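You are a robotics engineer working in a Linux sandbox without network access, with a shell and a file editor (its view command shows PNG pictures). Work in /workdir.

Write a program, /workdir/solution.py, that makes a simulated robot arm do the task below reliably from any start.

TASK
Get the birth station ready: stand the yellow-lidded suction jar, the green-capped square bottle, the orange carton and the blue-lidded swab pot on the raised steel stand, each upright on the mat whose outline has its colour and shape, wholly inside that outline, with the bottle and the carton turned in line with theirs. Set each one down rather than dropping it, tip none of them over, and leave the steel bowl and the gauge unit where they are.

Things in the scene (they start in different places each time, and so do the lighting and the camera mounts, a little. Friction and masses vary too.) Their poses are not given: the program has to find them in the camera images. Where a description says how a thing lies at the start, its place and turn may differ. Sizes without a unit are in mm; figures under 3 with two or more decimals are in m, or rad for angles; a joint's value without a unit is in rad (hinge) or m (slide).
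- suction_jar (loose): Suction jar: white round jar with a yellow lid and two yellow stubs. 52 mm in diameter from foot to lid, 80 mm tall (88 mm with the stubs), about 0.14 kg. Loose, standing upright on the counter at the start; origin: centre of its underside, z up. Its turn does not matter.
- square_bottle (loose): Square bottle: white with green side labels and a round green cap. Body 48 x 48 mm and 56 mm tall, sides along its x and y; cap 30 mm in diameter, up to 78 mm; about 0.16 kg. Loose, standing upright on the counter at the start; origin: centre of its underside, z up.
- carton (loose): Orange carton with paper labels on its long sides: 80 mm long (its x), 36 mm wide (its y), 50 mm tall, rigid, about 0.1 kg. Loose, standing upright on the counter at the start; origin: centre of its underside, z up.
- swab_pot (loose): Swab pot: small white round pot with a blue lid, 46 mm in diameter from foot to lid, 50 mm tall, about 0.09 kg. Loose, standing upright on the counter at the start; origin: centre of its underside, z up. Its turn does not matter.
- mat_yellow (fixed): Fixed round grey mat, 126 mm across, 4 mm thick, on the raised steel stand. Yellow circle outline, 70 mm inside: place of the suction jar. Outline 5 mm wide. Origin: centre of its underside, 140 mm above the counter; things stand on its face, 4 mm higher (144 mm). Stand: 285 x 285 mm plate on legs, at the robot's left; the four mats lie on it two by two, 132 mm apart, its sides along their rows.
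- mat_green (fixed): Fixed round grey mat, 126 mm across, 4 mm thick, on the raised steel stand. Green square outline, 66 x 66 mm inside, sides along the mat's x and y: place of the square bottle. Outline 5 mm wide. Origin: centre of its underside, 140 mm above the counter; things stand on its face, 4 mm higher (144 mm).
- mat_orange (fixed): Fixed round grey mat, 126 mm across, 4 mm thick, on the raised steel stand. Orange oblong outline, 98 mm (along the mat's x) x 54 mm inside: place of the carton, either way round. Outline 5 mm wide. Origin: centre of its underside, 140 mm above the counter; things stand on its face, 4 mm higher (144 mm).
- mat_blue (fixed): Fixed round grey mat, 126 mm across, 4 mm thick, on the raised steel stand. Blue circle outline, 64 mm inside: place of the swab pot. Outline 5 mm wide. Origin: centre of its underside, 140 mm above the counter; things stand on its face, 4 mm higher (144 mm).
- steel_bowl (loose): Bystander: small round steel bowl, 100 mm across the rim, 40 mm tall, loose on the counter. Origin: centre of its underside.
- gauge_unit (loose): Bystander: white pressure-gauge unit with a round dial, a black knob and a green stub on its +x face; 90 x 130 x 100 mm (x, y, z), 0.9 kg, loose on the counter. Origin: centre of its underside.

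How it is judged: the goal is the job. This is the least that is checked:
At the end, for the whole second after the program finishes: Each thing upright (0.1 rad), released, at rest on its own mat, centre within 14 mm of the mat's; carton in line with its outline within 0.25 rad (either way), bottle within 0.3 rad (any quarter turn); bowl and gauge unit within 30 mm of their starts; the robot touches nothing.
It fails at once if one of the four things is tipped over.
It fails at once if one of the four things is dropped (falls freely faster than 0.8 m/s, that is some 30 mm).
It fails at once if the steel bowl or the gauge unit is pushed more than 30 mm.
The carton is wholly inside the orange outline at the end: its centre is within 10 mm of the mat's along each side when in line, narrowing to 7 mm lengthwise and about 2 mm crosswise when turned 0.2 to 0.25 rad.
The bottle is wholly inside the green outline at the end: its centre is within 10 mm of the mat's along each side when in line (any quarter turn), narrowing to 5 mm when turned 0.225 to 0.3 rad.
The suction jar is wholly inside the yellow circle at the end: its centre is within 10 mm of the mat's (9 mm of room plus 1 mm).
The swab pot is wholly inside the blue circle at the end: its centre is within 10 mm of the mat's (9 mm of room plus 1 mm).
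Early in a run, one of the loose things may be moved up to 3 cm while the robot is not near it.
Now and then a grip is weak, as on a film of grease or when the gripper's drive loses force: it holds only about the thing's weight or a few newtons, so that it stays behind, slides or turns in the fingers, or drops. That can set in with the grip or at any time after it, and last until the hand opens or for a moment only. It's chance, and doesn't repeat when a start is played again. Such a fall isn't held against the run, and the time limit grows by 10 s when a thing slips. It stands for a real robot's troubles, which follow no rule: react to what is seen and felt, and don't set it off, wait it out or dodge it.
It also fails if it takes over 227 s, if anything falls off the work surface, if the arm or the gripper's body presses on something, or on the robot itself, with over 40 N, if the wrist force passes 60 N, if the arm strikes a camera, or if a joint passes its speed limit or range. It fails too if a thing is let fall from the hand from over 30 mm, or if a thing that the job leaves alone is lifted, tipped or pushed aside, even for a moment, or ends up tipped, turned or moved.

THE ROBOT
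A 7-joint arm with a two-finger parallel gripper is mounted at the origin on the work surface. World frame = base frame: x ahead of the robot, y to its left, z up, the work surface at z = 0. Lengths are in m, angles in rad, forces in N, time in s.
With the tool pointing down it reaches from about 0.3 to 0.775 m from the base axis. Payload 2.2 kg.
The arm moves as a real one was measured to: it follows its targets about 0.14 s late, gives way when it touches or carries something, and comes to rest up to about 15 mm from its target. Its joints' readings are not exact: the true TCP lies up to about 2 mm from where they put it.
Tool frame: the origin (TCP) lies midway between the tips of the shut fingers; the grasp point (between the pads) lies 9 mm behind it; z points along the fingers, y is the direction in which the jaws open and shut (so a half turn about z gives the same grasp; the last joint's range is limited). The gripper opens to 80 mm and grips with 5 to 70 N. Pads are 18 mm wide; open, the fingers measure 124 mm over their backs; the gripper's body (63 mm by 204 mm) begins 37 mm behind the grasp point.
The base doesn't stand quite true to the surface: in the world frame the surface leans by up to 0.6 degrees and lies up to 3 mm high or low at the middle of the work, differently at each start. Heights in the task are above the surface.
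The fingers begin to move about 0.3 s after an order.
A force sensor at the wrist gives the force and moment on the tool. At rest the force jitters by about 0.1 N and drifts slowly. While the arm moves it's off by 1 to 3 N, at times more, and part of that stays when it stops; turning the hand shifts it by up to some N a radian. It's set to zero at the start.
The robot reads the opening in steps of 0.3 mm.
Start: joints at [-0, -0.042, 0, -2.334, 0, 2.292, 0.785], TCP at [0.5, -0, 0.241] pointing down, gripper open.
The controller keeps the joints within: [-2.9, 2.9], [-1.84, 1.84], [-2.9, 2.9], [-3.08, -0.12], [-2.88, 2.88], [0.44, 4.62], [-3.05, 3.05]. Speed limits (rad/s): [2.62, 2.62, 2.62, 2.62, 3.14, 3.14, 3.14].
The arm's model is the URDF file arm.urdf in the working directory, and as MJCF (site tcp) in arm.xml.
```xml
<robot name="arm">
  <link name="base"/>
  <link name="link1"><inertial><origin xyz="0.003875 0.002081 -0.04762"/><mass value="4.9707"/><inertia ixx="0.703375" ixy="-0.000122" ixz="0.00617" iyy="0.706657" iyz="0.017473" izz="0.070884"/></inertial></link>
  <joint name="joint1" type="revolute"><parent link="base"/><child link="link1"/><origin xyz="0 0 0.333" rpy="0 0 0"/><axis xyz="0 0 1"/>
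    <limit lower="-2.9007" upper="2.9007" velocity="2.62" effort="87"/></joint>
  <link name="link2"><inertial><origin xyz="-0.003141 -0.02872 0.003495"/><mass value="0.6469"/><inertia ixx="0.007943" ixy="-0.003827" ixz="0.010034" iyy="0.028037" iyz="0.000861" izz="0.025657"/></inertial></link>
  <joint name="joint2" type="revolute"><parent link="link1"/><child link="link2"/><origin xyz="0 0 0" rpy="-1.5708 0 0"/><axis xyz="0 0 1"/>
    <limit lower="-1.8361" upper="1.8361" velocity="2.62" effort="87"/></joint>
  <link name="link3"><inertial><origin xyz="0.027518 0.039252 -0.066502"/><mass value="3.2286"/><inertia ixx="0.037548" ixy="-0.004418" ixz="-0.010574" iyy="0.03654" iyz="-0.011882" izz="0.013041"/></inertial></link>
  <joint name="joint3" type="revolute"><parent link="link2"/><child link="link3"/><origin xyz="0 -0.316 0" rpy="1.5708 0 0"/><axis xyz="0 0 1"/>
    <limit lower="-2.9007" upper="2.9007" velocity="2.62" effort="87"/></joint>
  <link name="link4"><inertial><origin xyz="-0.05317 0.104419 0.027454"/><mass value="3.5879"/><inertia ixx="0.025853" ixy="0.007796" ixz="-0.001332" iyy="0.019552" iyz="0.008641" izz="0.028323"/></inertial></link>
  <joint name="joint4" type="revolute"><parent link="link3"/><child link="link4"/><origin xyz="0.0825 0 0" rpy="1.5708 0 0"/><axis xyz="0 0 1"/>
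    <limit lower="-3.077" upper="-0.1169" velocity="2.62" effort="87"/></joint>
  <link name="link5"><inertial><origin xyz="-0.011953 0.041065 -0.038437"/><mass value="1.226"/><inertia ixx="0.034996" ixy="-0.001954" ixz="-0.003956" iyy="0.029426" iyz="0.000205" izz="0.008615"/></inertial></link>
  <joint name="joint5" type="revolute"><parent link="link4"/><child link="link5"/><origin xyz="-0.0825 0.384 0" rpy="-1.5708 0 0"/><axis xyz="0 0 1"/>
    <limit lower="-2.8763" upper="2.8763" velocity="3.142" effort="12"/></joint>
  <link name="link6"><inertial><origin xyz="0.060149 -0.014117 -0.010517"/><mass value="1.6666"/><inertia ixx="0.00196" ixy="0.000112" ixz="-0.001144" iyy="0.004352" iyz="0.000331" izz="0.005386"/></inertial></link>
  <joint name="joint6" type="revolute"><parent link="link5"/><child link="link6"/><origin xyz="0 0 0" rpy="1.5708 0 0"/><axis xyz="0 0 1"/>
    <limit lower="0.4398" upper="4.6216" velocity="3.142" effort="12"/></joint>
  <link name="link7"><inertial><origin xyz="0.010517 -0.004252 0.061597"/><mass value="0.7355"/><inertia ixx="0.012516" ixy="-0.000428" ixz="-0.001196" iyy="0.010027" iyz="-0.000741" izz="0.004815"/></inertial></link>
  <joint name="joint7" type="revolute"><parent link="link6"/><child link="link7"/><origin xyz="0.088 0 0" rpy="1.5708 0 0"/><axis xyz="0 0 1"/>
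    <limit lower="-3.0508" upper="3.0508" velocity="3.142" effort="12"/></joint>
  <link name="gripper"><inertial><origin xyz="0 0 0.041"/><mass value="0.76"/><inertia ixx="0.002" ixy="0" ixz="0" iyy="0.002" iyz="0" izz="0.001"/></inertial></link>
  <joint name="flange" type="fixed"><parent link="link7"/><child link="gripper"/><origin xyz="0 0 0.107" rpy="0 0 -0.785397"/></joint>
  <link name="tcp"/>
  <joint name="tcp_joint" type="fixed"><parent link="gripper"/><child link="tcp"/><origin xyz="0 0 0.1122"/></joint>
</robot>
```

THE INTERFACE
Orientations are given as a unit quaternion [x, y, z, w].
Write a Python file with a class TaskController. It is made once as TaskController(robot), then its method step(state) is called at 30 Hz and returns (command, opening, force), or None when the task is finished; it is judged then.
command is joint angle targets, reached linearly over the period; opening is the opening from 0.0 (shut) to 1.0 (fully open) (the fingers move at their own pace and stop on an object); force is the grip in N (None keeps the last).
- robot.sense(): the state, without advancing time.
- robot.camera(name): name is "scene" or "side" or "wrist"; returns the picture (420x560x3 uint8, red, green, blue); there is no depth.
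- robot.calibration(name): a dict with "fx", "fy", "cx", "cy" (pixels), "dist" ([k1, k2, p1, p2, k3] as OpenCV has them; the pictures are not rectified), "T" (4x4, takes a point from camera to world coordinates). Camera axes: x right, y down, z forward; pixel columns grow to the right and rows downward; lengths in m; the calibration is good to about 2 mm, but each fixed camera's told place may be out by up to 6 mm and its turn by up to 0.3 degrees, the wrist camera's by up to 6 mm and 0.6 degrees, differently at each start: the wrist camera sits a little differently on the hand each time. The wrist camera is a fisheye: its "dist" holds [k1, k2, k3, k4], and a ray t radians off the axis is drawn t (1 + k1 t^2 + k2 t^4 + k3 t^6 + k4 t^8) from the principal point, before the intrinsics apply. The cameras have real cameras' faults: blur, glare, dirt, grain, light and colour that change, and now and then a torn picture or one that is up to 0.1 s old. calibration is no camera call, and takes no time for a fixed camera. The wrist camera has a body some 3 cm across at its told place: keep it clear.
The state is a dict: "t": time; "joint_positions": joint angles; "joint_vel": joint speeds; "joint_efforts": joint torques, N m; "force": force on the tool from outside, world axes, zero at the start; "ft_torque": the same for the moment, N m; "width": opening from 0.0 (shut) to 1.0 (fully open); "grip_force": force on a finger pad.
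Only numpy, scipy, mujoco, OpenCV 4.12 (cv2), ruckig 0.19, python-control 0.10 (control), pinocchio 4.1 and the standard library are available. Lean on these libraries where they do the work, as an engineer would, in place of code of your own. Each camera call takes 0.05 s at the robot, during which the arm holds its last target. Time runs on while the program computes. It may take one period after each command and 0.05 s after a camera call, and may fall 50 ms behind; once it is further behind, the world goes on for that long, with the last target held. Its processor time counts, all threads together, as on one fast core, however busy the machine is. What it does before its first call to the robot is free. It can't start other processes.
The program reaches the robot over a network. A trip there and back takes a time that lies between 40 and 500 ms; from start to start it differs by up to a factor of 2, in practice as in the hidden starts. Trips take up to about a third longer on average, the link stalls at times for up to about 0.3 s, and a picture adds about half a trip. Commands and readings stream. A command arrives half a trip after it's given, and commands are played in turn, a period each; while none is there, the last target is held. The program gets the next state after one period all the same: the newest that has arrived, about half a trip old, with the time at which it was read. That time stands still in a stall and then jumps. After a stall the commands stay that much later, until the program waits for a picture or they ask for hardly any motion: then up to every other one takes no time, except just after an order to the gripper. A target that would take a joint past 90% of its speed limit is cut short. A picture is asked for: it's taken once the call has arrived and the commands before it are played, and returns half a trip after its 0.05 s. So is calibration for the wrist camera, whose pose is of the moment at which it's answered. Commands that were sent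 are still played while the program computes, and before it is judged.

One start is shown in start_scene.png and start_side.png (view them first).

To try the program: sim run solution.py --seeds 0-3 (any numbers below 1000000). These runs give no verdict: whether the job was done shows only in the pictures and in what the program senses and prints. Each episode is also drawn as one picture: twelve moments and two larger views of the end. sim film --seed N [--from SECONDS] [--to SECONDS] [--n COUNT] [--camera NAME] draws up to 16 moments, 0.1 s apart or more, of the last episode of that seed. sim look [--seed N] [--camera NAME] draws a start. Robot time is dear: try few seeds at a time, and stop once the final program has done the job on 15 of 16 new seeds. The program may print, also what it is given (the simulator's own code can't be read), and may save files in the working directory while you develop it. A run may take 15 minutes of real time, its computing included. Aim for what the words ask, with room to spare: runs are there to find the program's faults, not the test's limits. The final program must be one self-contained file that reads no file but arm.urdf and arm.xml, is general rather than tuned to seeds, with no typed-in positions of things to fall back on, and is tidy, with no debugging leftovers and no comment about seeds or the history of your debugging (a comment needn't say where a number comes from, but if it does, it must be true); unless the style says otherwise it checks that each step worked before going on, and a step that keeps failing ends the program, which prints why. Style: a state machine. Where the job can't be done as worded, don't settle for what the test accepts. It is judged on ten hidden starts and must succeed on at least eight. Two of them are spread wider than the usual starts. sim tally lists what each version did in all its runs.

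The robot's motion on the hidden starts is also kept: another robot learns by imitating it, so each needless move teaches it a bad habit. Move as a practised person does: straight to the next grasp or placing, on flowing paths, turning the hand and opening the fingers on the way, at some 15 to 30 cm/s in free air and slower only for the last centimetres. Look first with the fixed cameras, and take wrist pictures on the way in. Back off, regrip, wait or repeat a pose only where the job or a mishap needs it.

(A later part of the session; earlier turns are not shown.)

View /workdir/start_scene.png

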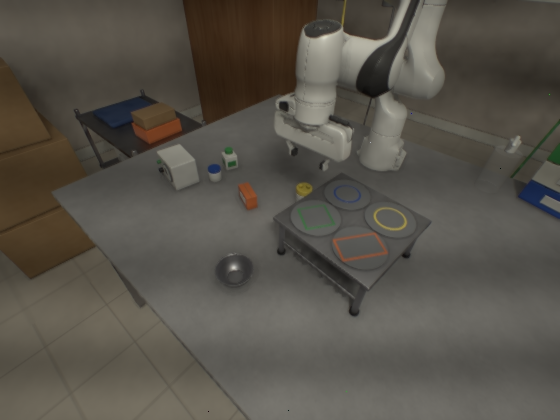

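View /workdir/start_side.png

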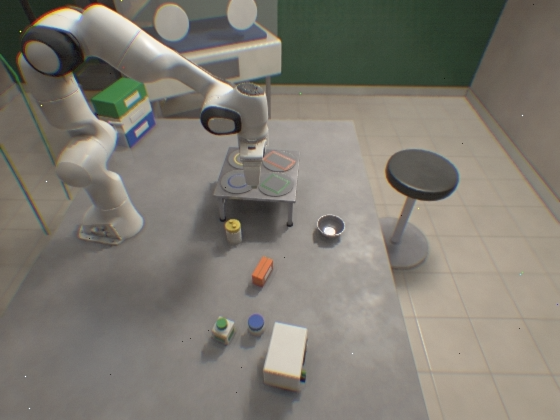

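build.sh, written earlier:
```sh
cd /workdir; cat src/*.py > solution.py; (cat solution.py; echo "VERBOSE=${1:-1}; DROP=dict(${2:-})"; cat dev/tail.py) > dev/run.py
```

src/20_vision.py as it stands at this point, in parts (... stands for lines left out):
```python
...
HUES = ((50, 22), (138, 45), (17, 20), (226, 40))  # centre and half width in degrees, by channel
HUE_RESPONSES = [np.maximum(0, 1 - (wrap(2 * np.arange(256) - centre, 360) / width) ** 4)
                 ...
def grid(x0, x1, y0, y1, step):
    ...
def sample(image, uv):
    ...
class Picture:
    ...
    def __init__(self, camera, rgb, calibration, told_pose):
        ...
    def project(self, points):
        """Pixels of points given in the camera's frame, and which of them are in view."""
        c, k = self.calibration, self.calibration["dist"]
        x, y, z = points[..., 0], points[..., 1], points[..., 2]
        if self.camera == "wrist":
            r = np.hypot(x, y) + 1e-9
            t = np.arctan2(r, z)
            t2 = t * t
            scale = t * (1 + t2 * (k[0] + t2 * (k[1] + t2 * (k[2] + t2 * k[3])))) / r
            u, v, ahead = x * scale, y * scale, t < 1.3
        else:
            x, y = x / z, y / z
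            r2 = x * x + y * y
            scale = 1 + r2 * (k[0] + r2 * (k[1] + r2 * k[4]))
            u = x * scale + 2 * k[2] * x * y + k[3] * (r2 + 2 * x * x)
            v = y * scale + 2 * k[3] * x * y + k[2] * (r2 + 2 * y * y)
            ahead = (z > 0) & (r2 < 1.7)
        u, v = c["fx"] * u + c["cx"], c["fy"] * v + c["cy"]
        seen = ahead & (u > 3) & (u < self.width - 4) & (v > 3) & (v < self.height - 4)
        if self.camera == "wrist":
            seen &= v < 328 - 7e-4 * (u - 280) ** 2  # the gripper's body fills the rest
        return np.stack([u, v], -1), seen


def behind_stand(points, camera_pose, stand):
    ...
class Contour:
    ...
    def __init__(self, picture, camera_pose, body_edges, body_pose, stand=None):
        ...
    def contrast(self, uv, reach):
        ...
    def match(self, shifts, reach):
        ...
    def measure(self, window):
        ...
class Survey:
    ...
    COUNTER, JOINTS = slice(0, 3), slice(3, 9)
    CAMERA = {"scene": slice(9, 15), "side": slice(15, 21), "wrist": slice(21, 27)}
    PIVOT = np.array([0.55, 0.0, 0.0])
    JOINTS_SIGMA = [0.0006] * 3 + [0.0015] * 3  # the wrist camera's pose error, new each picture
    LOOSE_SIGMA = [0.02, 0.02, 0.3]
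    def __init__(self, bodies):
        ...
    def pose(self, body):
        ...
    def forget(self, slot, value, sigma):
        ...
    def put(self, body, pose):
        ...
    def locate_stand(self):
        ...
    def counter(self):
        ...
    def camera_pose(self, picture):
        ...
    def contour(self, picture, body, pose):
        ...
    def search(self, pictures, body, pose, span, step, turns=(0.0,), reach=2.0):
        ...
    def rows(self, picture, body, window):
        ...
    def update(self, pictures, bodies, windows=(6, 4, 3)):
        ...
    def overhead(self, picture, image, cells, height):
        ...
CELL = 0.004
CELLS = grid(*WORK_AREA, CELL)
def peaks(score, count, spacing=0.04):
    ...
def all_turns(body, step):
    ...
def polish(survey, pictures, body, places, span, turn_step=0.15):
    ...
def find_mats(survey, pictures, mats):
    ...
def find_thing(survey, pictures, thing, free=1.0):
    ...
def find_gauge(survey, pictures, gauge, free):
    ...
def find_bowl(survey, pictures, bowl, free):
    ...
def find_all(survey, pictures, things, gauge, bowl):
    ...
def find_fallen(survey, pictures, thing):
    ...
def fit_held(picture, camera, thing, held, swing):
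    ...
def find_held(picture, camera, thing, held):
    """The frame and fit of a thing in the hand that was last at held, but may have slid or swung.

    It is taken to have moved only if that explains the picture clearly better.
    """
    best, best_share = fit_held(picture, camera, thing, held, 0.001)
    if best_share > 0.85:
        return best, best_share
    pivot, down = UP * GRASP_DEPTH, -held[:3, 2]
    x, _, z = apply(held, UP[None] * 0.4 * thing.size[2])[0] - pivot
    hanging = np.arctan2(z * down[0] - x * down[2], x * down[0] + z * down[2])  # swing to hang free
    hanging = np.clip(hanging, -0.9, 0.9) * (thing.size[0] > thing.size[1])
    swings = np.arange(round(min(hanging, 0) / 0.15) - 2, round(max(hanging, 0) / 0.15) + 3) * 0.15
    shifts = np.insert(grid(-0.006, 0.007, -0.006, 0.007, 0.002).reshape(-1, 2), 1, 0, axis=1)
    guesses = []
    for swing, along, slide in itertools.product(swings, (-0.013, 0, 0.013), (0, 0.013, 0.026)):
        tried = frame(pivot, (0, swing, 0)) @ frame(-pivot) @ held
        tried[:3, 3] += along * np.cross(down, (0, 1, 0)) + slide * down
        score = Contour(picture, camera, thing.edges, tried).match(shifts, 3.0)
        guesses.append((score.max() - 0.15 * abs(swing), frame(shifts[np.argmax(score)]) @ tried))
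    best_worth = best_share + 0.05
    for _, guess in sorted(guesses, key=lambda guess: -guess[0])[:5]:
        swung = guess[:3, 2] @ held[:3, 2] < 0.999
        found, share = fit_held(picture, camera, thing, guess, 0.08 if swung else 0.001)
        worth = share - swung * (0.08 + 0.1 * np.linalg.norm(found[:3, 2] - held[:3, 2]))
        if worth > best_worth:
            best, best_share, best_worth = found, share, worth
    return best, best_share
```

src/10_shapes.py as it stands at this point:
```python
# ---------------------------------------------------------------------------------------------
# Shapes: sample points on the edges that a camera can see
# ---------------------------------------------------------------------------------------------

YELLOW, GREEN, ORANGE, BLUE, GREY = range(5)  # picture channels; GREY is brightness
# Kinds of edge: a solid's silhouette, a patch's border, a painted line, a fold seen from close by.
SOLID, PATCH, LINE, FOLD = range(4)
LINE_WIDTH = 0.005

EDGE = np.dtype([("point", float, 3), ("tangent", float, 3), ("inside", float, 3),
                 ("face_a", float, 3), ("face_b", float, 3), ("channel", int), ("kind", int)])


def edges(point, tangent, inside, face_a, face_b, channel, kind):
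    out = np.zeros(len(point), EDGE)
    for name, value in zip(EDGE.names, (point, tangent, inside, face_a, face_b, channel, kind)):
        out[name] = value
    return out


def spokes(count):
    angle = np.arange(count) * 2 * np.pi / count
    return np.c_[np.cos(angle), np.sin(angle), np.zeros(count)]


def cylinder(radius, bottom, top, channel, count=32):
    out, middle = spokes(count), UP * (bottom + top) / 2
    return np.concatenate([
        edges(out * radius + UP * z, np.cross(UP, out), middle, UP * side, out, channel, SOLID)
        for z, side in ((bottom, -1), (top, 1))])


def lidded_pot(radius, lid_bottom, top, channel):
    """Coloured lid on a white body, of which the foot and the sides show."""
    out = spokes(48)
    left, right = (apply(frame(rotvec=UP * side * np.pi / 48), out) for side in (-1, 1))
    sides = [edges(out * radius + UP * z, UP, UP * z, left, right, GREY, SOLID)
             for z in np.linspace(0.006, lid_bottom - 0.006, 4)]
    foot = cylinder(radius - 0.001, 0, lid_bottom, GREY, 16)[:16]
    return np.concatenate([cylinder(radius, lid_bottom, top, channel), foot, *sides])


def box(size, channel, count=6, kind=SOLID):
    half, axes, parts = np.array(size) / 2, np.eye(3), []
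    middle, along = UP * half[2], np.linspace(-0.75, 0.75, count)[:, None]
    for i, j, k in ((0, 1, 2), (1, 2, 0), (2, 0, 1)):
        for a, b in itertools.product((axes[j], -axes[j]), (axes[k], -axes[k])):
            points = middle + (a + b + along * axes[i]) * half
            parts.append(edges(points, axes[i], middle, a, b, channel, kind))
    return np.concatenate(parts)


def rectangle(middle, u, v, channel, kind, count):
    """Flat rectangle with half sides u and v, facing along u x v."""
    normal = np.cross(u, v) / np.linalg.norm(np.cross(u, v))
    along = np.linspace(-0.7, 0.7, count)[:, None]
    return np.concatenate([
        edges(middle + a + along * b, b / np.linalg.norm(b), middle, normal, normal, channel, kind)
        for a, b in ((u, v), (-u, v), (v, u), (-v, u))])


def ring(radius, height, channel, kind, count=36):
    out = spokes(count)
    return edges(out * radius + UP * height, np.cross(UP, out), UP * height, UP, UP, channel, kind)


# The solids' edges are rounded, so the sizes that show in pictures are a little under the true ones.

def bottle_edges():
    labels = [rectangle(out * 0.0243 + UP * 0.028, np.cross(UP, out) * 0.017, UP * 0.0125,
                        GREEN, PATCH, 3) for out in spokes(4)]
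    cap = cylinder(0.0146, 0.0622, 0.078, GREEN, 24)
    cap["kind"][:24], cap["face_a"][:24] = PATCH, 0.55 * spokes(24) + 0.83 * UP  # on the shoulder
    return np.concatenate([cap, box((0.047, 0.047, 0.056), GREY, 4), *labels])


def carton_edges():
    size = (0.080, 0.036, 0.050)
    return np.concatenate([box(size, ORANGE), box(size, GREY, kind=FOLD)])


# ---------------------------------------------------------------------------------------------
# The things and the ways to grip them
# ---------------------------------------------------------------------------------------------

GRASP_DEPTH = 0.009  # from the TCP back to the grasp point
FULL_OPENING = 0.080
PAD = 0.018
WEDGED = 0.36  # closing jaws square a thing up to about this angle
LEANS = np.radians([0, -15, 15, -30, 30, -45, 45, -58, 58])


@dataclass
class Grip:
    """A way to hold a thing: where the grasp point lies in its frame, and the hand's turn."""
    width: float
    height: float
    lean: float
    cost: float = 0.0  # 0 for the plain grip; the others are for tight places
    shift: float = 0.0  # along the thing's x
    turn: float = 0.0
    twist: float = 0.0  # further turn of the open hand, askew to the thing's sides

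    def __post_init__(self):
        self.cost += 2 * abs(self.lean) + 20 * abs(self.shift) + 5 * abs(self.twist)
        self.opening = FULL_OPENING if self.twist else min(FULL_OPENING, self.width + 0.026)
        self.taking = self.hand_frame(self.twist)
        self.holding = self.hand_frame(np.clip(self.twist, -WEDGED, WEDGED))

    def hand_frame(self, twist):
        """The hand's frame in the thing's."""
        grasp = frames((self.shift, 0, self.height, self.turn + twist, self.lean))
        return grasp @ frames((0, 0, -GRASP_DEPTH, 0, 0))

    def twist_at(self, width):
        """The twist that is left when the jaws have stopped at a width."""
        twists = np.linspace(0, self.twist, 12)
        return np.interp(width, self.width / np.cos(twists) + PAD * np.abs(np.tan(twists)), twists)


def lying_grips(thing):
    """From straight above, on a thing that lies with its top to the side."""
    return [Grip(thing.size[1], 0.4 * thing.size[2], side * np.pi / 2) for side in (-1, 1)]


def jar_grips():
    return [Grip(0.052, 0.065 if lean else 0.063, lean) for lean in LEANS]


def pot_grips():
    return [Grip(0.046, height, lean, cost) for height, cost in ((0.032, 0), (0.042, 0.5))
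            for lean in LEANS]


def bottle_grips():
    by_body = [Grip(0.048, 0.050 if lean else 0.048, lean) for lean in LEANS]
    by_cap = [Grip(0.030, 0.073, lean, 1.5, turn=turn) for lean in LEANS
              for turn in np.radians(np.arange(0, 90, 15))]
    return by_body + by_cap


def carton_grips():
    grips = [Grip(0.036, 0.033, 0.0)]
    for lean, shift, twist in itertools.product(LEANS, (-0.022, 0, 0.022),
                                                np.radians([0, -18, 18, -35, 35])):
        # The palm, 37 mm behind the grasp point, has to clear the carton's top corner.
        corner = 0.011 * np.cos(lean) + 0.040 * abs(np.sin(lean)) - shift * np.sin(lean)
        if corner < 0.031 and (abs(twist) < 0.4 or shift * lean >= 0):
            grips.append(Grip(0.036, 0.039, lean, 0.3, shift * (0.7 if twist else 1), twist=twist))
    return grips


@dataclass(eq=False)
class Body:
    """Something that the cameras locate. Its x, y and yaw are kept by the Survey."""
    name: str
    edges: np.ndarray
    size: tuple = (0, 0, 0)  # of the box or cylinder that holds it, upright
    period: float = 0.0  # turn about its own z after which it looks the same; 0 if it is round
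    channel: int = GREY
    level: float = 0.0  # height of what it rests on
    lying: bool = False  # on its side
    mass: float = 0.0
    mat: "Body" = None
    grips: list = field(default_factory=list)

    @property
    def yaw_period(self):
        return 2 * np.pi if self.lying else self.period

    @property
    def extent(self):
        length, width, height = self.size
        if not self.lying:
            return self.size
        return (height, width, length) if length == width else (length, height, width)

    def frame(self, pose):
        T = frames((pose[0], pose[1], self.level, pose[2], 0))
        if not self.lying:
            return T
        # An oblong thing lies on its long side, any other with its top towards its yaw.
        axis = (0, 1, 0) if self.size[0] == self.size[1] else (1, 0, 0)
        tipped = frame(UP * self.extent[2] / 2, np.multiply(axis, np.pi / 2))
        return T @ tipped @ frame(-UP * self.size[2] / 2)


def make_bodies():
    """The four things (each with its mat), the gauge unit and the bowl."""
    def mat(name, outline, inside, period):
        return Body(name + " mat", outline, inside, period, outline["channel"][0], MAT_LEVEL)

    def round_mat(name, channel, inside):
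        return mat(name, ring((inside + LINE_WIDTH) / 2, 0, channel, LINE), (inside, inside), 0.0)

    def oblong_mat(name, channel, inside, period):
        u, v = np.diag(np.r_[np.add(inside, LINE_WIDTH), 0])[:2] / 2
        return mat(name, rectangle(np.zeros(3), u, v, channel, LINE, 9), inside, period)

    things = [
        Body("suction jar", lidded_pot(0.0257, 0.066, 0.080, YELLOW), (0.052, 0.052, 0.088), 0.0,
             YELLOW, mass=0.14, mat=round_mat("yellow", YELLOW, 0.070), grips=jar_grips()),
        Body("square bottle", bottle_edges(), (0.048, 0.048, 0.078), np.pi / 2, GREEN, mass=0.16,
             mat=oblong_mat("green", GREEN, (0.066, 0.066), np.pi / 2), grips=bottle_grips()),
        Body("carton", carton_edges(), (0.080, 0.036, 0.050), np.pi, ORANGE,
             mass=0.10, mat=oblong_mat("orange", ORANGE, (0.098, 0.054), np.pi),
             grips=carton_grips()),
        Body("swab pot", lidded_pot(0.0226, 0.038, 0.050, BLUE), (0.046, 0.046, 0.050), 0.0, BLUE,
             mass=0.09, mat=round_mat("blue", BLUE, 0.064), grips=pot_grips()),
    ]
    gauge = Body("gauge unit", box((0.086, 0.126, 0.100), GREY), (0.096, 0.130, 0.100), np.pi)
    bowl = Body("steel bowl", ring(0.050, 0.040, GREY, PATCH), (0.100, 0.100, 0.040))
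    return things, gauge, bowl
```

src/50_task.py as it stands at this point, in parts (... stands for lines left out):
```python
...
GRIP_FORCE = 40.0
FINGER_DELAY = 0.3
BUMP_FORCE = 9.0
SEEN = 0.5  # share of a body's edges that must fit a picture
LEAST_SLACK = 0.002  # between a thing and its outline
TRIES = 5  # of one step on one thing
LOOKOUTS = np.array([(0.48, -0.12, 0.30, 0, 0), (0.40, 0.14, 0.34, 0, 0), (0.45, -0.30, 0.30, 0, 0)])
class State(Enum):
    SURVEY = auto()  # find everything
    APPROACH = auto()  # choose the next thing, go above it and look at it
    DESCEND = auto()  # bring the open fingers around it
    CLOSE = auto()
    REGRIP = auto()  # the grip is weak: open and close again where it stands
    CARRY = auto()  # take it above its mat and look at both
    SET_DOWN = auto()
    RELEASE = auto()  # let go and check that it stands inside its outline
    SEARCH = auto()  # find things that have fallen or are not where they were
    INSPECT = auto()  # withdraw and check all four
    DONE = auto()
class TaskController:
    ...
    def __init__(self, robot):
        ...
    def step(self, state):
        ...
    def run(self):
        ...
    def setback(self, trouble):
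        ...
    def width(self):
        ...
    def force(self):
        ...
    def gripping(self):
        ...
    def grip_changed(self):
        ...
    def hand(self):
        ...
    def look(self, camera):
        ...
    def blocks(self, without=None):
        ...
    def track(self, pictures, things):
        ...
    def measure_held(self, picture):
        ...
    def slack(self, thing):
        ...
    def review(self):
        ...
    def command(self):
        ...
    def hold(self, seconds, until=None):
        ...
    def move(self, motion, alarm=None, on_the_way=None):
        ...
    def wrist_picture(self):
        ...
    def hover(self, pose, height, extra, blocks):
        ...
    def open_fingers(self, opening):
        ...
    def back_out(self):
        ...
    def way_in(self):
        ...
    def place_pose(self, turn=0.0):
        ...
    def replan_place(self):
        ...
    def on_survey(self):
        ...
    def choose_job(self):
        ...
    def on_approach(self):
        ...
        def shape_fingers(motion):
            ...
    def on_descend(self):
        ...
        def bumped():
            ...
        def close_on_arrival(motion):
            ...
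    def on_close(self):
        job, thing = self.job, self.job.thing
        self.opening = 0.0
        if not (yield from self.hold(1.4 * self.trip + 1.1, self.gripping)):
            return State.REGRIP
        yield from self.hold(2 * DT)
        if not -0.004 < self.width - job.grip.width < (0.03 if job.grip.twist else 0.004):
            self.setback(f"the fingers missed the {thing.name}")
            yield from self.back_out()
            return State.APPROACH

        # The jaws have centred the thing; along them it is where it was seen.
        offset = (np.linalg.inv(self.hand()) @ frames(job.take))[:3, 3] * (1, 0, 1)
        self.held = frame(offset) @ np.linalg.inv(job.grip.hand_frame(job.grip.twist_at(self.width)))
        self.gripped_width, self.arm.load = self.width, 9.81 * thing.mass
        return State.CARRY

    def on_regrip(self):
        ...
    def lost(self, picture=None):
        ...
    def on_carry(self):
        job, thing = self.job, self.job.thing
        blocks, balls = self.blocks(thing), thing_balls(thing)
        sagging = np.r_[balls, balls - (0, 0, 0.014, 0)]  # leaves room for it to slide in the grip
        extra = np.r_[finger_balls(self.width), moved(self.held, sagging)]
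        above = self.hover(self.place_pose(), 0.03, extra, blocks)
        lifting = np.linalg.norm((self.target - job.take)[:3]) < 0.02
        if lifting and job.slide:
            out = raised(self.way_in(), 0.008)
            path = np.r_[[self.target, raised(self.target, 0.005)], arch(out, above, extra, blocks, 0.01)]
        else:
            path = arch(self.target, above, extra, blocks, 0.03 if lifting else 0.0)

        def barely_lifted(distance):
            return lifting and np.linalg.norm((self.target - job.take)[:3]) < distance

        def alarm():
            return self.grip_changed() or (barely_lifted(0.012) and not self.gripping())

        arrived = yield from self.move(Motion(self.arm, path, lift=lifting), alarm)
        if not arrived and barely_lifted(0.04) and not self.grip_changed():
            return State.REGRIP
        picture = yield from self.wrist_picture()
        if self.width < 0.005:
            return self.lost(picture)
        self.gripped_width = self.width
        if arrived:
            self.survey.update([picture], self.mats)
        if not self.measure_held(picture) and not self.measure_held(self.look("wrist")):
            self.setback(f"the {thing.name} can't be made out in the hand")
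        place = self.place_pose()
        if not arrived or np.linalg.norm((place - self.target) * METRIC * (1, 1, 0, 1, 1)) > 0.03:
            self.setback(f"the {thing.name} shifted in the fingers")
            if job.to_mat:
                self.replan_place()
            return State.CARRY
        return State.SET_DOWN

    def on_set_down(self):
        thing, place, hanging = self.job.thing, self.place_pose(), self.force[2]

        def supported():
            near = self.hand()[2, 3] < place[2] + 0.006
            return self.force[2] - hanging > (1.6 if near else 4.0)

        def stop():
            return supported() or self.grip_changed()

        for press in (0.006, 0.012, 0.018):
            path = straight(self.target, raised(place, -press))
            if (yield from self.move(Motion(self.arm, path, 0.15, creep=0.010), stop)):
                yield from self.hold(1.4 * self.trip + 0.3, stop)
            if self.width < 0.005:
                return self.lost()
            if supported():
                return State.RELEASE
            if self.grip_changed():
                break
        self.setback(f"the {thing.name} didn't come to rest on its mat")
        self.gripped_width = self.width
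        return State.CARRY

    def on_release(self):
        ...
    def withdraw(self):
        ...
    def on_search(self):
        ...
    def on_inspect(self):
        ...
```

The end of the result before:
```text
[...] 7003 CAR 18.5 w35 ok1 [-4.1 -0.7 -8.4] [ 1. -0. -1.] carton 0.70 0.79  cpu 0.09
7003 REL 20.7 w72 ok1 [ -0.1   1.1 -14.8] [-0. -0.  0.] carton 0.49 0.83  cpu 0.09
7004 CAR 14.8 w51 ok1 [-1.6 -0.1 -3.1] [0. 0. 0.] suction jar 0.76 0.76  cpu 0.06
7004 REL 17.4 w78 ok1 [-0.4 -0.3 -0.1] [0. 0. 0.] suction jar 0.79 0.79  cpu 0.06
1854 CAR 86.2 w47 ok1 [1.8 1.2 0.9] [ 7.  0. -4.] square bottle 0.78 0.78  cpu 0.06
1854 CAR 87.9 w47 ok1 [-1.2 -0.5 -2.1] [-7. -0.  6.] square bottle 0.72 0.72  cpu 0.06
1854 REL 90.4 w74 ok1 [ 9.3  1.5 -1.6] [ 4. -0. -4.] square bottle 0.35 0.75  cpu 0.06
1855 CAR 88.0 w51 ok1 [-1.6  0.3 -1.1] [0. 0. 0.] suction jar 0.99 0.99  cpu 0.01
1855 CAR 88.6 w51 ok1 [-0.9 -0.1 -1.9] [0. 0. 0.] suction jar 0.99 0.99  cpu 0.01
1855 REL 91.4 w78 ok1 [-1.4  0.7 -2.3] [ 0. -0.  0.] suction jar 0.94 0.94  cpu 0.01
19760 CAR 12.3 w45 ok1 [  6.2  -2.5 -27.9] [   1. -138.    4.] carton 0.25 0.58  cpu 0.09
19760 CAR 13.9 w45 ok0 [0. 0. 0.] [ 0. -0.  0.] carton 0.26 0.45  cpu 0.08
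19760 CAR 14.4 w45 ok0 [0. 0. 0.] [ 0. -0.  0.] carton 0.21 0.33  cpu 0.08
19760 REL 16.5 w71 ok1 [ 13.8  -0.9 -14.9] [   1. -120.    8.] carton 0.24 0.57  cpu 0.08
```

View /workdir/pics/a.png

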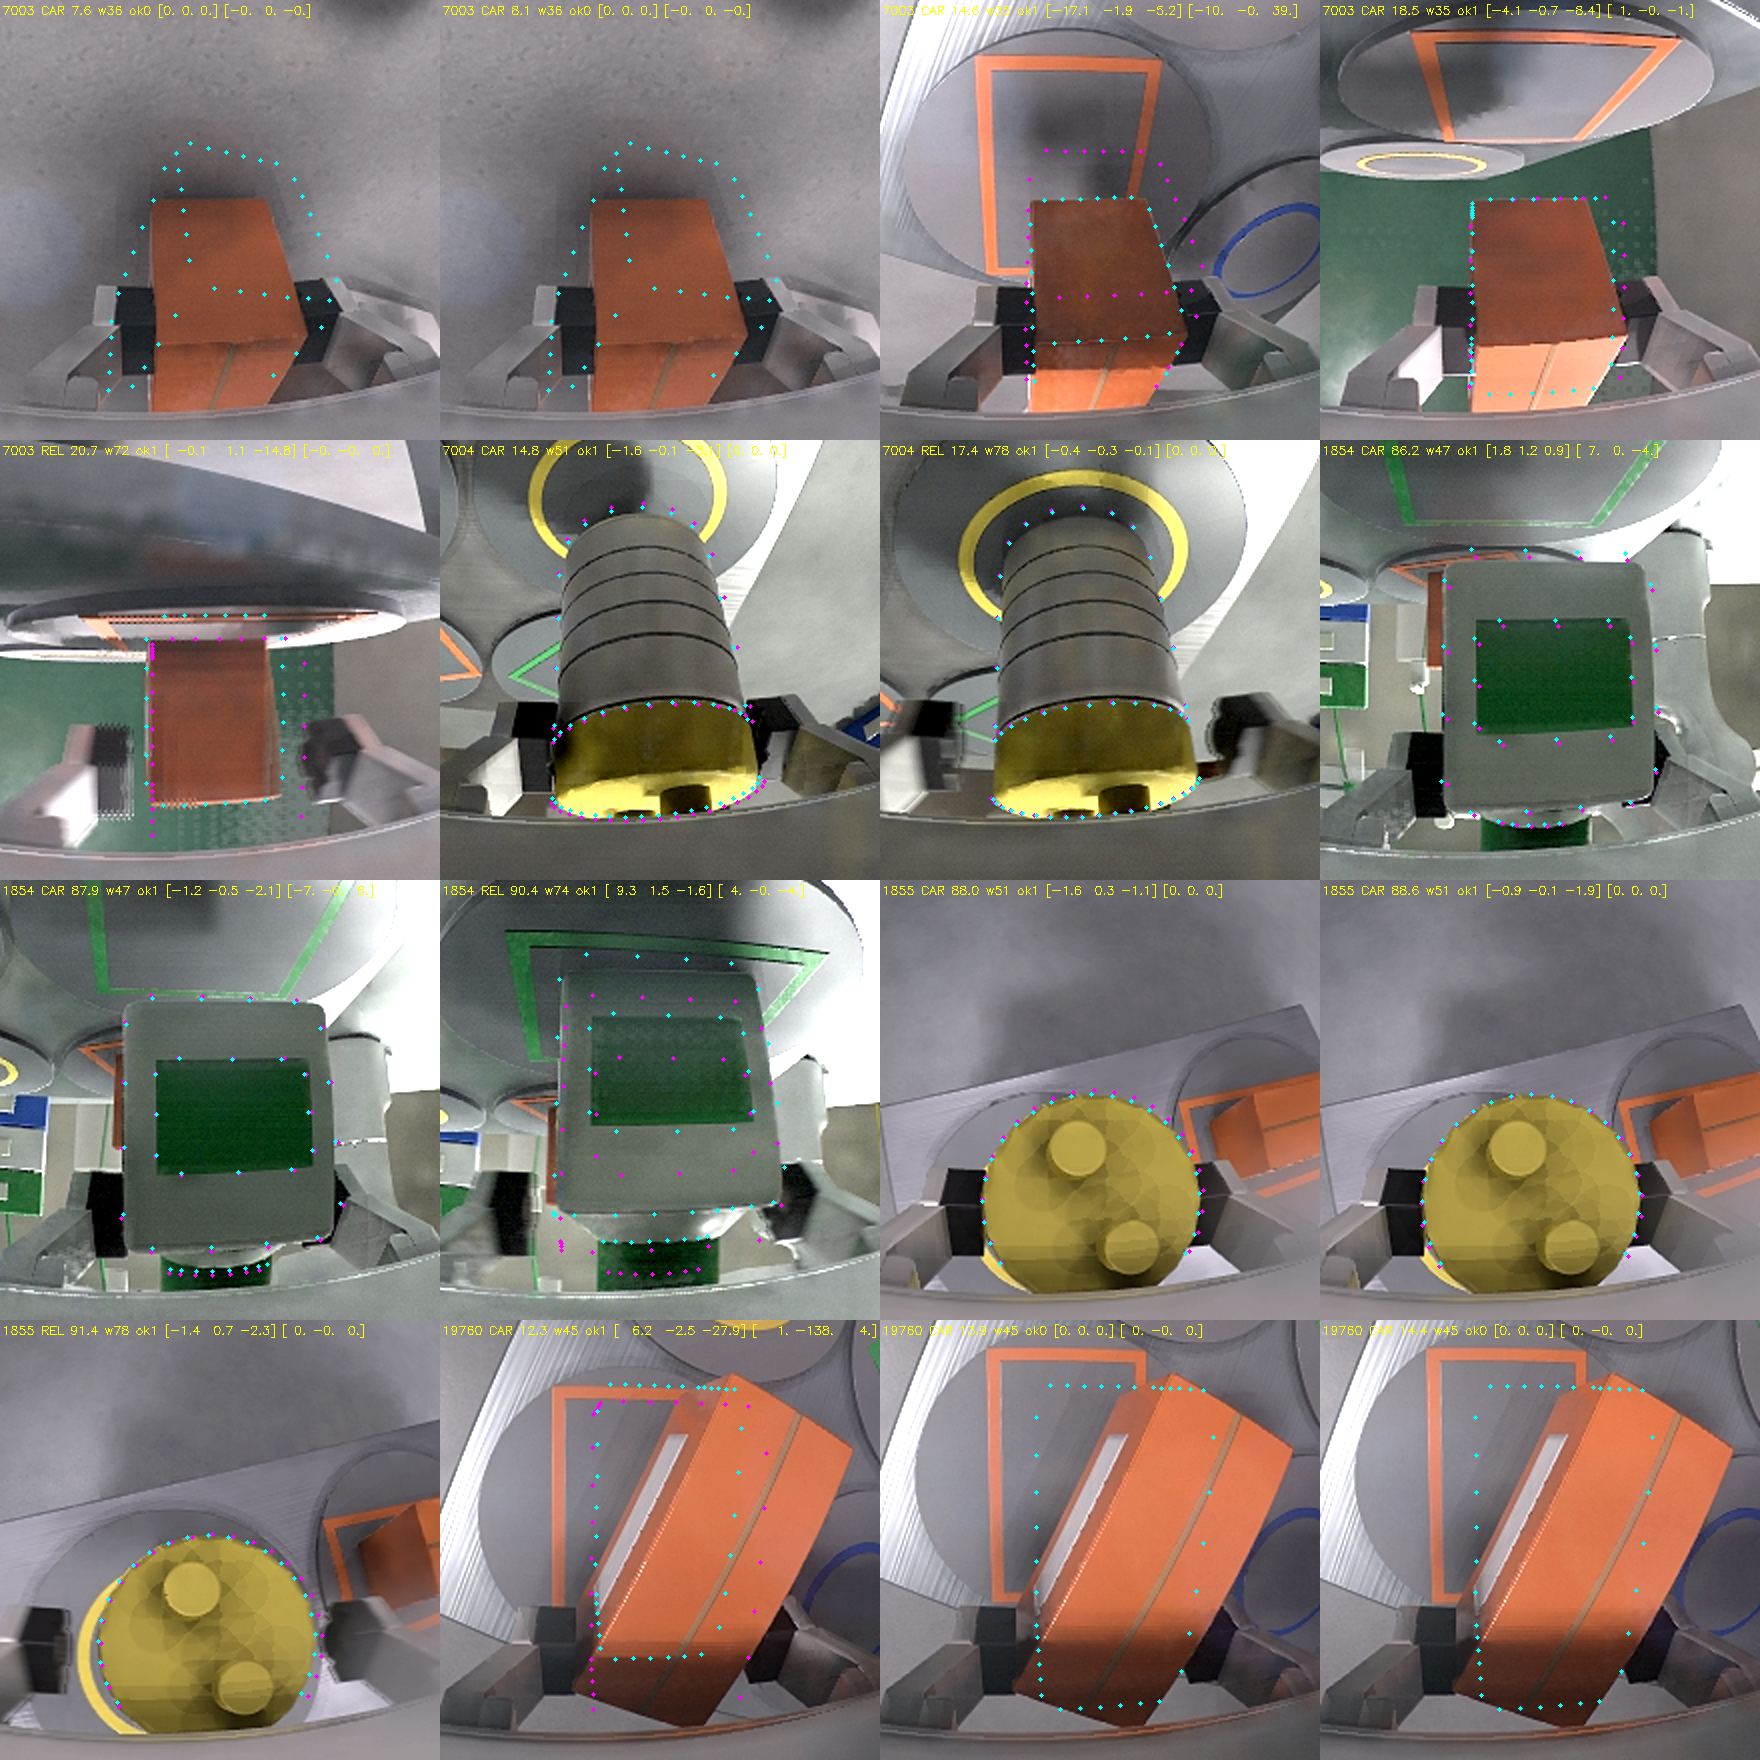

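```bash
cd /workdir; export OMP_NUM_THREADS=1; python - <<'E'
exec(open('dev/sub.py').read())
sub('src/20_vision.py',("v < 328 - 7e-4","v < 311 - 7e-4"),("best_worth = best_share + 0.05","best_worth = max(best_share + 0.05, 0.62)"))
sub('src/10_shapes.py',('''    sides = [edges(out * radius + UP * z, UP, UP * z, left, right, GREY, SOLID)
             for z in np.linspace(0.006, lid_bottom - 0.006, 4)]
''','''    heights = [*np.linspace(0.006, lid_bottom - 0.006, 4), lid_bottom + 0.003, lid_bottom + 0.007]
    sides = [edges(out * radius + UP * z, UP, UP * z, left, right,
                   channel if z > lid_bottom else GREY, SOLID) for z in heights]
'''))
sub('src/50_task.py',('''        yield from self.hold(2 * DT)
        if not -0.004''','''        yield from self.hold(0.3 if job.grip.twist else 2 * DT)  # a wedged thing may yet snap square
        if not -0.004'''),
('''        self.gripped_width = self.width
        if arrived:''','''        if job.grip.twist:
            was, now = (job.grip.hand_frame(job.grip.twist_at(width))
                        for width in (self.gripped_width, self.width))
            self.held = self.held @ was @ np.linalg.inv(now)
        self.gripped_width = self.width
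        if arrived:'''),
("        if not arrived and barely_lifted(0.04) and not self.grip_changed():","        if not arrived and barely_lifted(0.04) and self.width > 0.02:"))
E
sh dev/build.sh 0; python dev/t8.py 7003:14:15 7004:0:99 1854:0:87 1855:0:50 7002:0:99 7005:0:99 19759:0:99 19757:0:99 12678:0:99 12679:0:99 | sort -k 1,1 | awk '{$1=$1};1' | cut -c1-150
```

```text
12678 CAR 10.1 w45 ok1 [ 0.1 -0.4 -0.4] [ 0. -0. 0.] swab pot 0.95 0.95 cpu 0.01
12678 CAR 22.9 w36 ok1 [-0.4 -0.2 -0.3] [-0. -0. 18.] carton 0.98 0.98 cpu 0.01
12678 CAR 35.6 w51 ok1 [-1. 0.1 -1.5] [ 0. -0. 0.] suction jar 0.98 0.98 cpu 0.01
12678 CAR 48.3 w47 ok1 [-0.4 0. -0.1] [ 0. -0. -1.] square bottle 0.95 0.95 cpu 0.01
12678 REL 12.5 w69 ok1 [-1.7 -0.3 -0.3] [ 0. -0. 0.] swab pot 0.92 0.92 cpu 0.01
12678 REL 26.6 w62 ok1 [-0. 0.4 3.4] [ 0. -0. -5.] carton 0.95 0.95 cpu 0.01
12678 REL 39.2 w76 ok1 [-0.6 0. 1.8] [0. 0. 0.] suction jar 0.97 0.97 cpu 0.01
12678 REL 50.5 w73 ok1 [-0. -0.1 1.1] [-0. 0. -1.] square bottle 0.92 0.92 cpu 0.01
12679 CAR 11.7 w51 ok1 [-0.2 -0.3 -1.6] [0. 0. 0.] suction jar 0.98 0.98 cpu 0.01
12679 CAR 26.5 w45 ok1 [-0.3 -0.1 -0.8] [ 0. -0. 0.] swab pot 0.93 0.93 cpu 0.01
12679 CAR 39.0 w47 ok1 [-0.9 0.3 -1.1] [-0. -0. 5.] square bottle 0.99 0.99 cpu 0.02
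12679 CAR 51.7 w35 ok1 [-0.6 -1. -1.4] [-0. -0. 15.] carton 0.98 0.98 cpu 0.02
12679 REL 16.1 w78 ok1 [-1.6 -0. 4.1] [0. 0. 0.] suction jar 0.95 0.95 cpu 0.01
12679 REL 29.3 w72 ok1 [-1.4 -0.3 0.1] [ 0. -0. 0.] swab pot 0.93 0.93 cpu 0.02
12679 REL 42.0 w74 ok1 [0.2 0.3 1.9] [-0. -0. -8.] square bottle 0.98 0.98 cpu 0.02
12679 REL 54.5 w62 ok1 [-0.7 -1.2 -2.1] [-0. -0. 3.] carton 0.94 0.94 cpu 0.02
1854 CAR 10.5 w35 ok1 [-0.9 -1.7 -0.5] [-0. -0. 25.] carton 0.99 0.99 cpu 0.02
1854 CAR 35.2 w45 ok1 [-1.9 -0.9 -1.9] [0. 0. 0.] swab pot 0.94 0.94 cpu 0.02
1854 CAR 61.1 w51 ok1 [-1. 0.4 -1.2] [0. 0. 0.] suction jar 0.93 0.93 cpu 0.02
1854 CAR 86.2 w47 ok1 [ 1.5 0.5 -1.2] [-8. 0. 5.] square bottle 0.92 0.92 cpu 0.02
1854 REL 13.1 w62 ok1 [-0.2 -0.1 0.2] [-0. -0. 3.] carton 0.96 0.96 cpu 0.01
1854 REL 37.7 w72 ok1 [-1.7 -0.8 -2.5] [0. 0. 0.] swab pot 0.94 0.94 cpu 0.02
1854 REL 63.6 w78 ok1 [-1.1 0.7 -3.6] [0. 0. 0.] suction jar 0.90 0.90 cpu 0.02
1855 CAR 9.5 w35 ok1 [ 0.1 -1. 0.2] [-0. -0. 4.] carton 0.97 0.97 cpu 0.02
1855 REL 12.0 w62 ok1 [ 0.2 0.1 -0.4] [0. 0. 1.] carton 0.96 0.96 cpu 0.02
19757 CAR 11.5 w51 ok1 [-2.3 -0.5 -4.3] [0. 0. 0.] suction jar 0.88 0.88 cpu 0.01
19757 CAR 30.4 w47 ok1 [0.7 0. 0.4] [ 0. -0. -4.] square bottle 0.96 0.96 cpu 0.01
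19757 CAR 42.5 w35 ok1 [-0.7 -1. -1.7] [-0. -0. 8.] carton 0.99 0.99 cpu 0.01
19757 CAR 53.6 w45 ok1 [-0.8 -0.3 -1.3] [ 0. -0. 0.] swab pot 0.91 0.91 cpu 0.01
19757 REL 14.1 w78 ok1 [-3. -0.7 -1.4] [0. 0. 0.] suction jar 0.87 0.87 cpu 0.01
19757 REL 32.9 w74 ok1 [0.1 0.6 2.1] [ 0. 0. -10.] square bottle 0.96 0.96 cpu 0.01
19757 REL 45.1 w62 ok1 [-0.1 -0.4 0.8] [-0. -0. 10.] carton 0.93 0.93 cpu 0.01
19757 REL 56.1 w72 ok1 [0.3 0. 1.1] [ 0. -0. 0.] swab pot 0.92 0.92 cpu 0.01
19759 CAR 11.1 w51 ok1 [-0.2 -1.3 -2.4] [ 0. -0. 0.] suction jar 1.00 1.00 cpu 0.02
19759 CAR 23.1 w45 ok1 [-0.5 -0. -4.7] [ 0. -0. 0.] swab pot 0.98 0.98 cpu 0.02
19759 CAR 34.8 w35 ok1 [-1.1 -1.5 -2.7] [-0. -0. 16.] carton 0.95 0.95 cpu 0.01
19759 CAR 48.6 w29 ok1 [-0.7 -0.4 -1.1] [ 2. 0. -1.] square bottle 0.78 0.78 cpu 0.16
19759 REL 13.8 w78 ok1 [-0.1 0.1 0.1] [0. 0. 0.] suction jar 0.96 0.96 cpu 0.02
19759 REL 25.8 w72 ok1 [0.5 0.3 1.8] [ 0. -0. 0.] swab pot 0.97 0.97 cpu 0.02
19759 REL 39.0 w62 ok1 [1. 0.5 3.7] [-0. 0. 9.] carton 0.91 0.91 cpu 0.02
19759 REL 51.2 w56 ok1 [-1.6 0. 0.8] [ 4. 0. -2.] square bottle 0.75 0.75 cpu 0.08
7002 CAR 12.8 w47 ok1 [-1.4 0.6 -0.5] [ 0. -0. 0.] square bottle 1.00 1.00 cpu 0.02
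7002 CAR 26.8 w51 ok1 [-0.9 0.2 -1.3] [ 0. -0. 0.] suction jar 0.96 0.96 cpu 0.02
7002 CAR 39.8 w45 ok1 [-1. 0.2 0.6] [0. 0. 0.] swab pot 0.97 0.97 cpu 0.02
7002 CAR 52.5 w35 ok1 [-0.2 -0.7 -0.1] [-0. -0. 26.] carton 0.90 0.90 cpu 0.01
7002 REL 17.3 w74 ok1 [0.5 1. 1.3] [-2. -0. -2.] square bottle 0.96 0.96 cpu 0.02
7002 REL 29.7 w78 ok1 [-0. -0.2 -0.2] [0. 0. 0.] suction jar 0.95 0.95 cpu 0.02
7002 REL 42.6 w72 ok1 [ 0. -0.7 -1.3] [0. 0. 0.] swab pot 0.95 0.95 cpu 0.02
7002 REL 55.5 w62 ok1 [0. 0.3 1.1] [ 0. -0. -1.] carton 0.85 0.85 cpu 0.01
7003 CAR 14.6 w35 ok1 [-17. -2. -5.1] [-11. -0. 42.] carton 0.35 0.84 cpu 0.16
7004 CAR 14.8 w51 ok1 [-2.4 -0.8 -4.7] [0. 0. 0.] suction jar 0.84 0.84 cpu 0.13
7004 CAR 27.3 w47 ok1 [ 0.5 -0. 0.3] [-0. 0. -4.] square bottle 0.96 0.96 cpu 0.02
7004 CAR 39.5 w35 ok1 [-0.7 -1.1 -1.7] [0. 0. 5.] carton 1.00 1.00 cpu 0.02
7004 CAR 50.7 w45 ok1 [-1.1 -0.3 -1.7] [ 0. -0. 0.] swab pot 0.91 0.91 cpu 0.02
7004 CAR 62.9 w51 ok1 [-0.5 -0.5 -2.1] [0. 0. 0.] suction jar 0.95 0.95 cpu 0.02
7004 REL 17.4 w78 ok1 [-0.8 -0.5 -1.6] [0. 0. 0.] suction jar 0.88 0.88 cpu 0.02
7004 REL 30.0 w74 ok1 [0.1 0.4 0.2] [-0. 0. -4.] square bottle 0.95 0.95 cpu 0.02
7004 REL 42.3 w62 ok1 [-0.1 -0.5 -0.4] [-0. 0. 10.] carton 0.95 0.95 cpu 0.02
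7004 REL 53.9 w72 ok1 [0.3 0.2 0.1] [ 0. -0. 0.] swab pot 0.96 0.96 cpu 0.02
7004 REL 65.8 w78 ok1 [ 0.1 -0.1 -0.4] [0. 0. 0.] suction jar 0.92 0.92 cpu 0.02
7005 CAR 11.3 w35 ok1 [-0.6 -0.2 -0.1] [0. 0. 1.] carton 1.00 1.00 cpu 0.01
7005 CAR 22.4 w47 ok1 [-0.2 -0.2 -1.1] [ 3. -0. -5.] square bottle 0.70 0.70 cpu 0.08
7005 CAR 33.1 w51 ok1 [-0.2 0.1 -1.7] [ 0. -0. 0.] suction jar 0.96 0.96 cpu 0.01
7005 CAR 46.1 w45 ok1 [-0.8 -0.3 -1.3] [ 0. -0. 0.] swab pot 0.88 0.88 cpu 0.01
7005 REL 13.8 w62 ok1 [ 0. -0.1 -0.8] [0. 0. 2.] carton 0.95 0.95 cpu 0.01
7005 REL 24.8 w74 ok1 [ 1.2 -0.1 0.3] [-6. 0. 11.] square bottle 0.72 0.72 cpu 0.07
7005 REL 37.1 w78 ok1 [-0.6 0.3 -0.4] [ 0. -0. 0.] suction jar 0.99 0.99 cpu 0.01
7005 REL 48.7 w72 ok1 [0.1 0.4 0.1] [ 0. -0. 0.] swab pot 0.93 0.93 cpu 0.01
```

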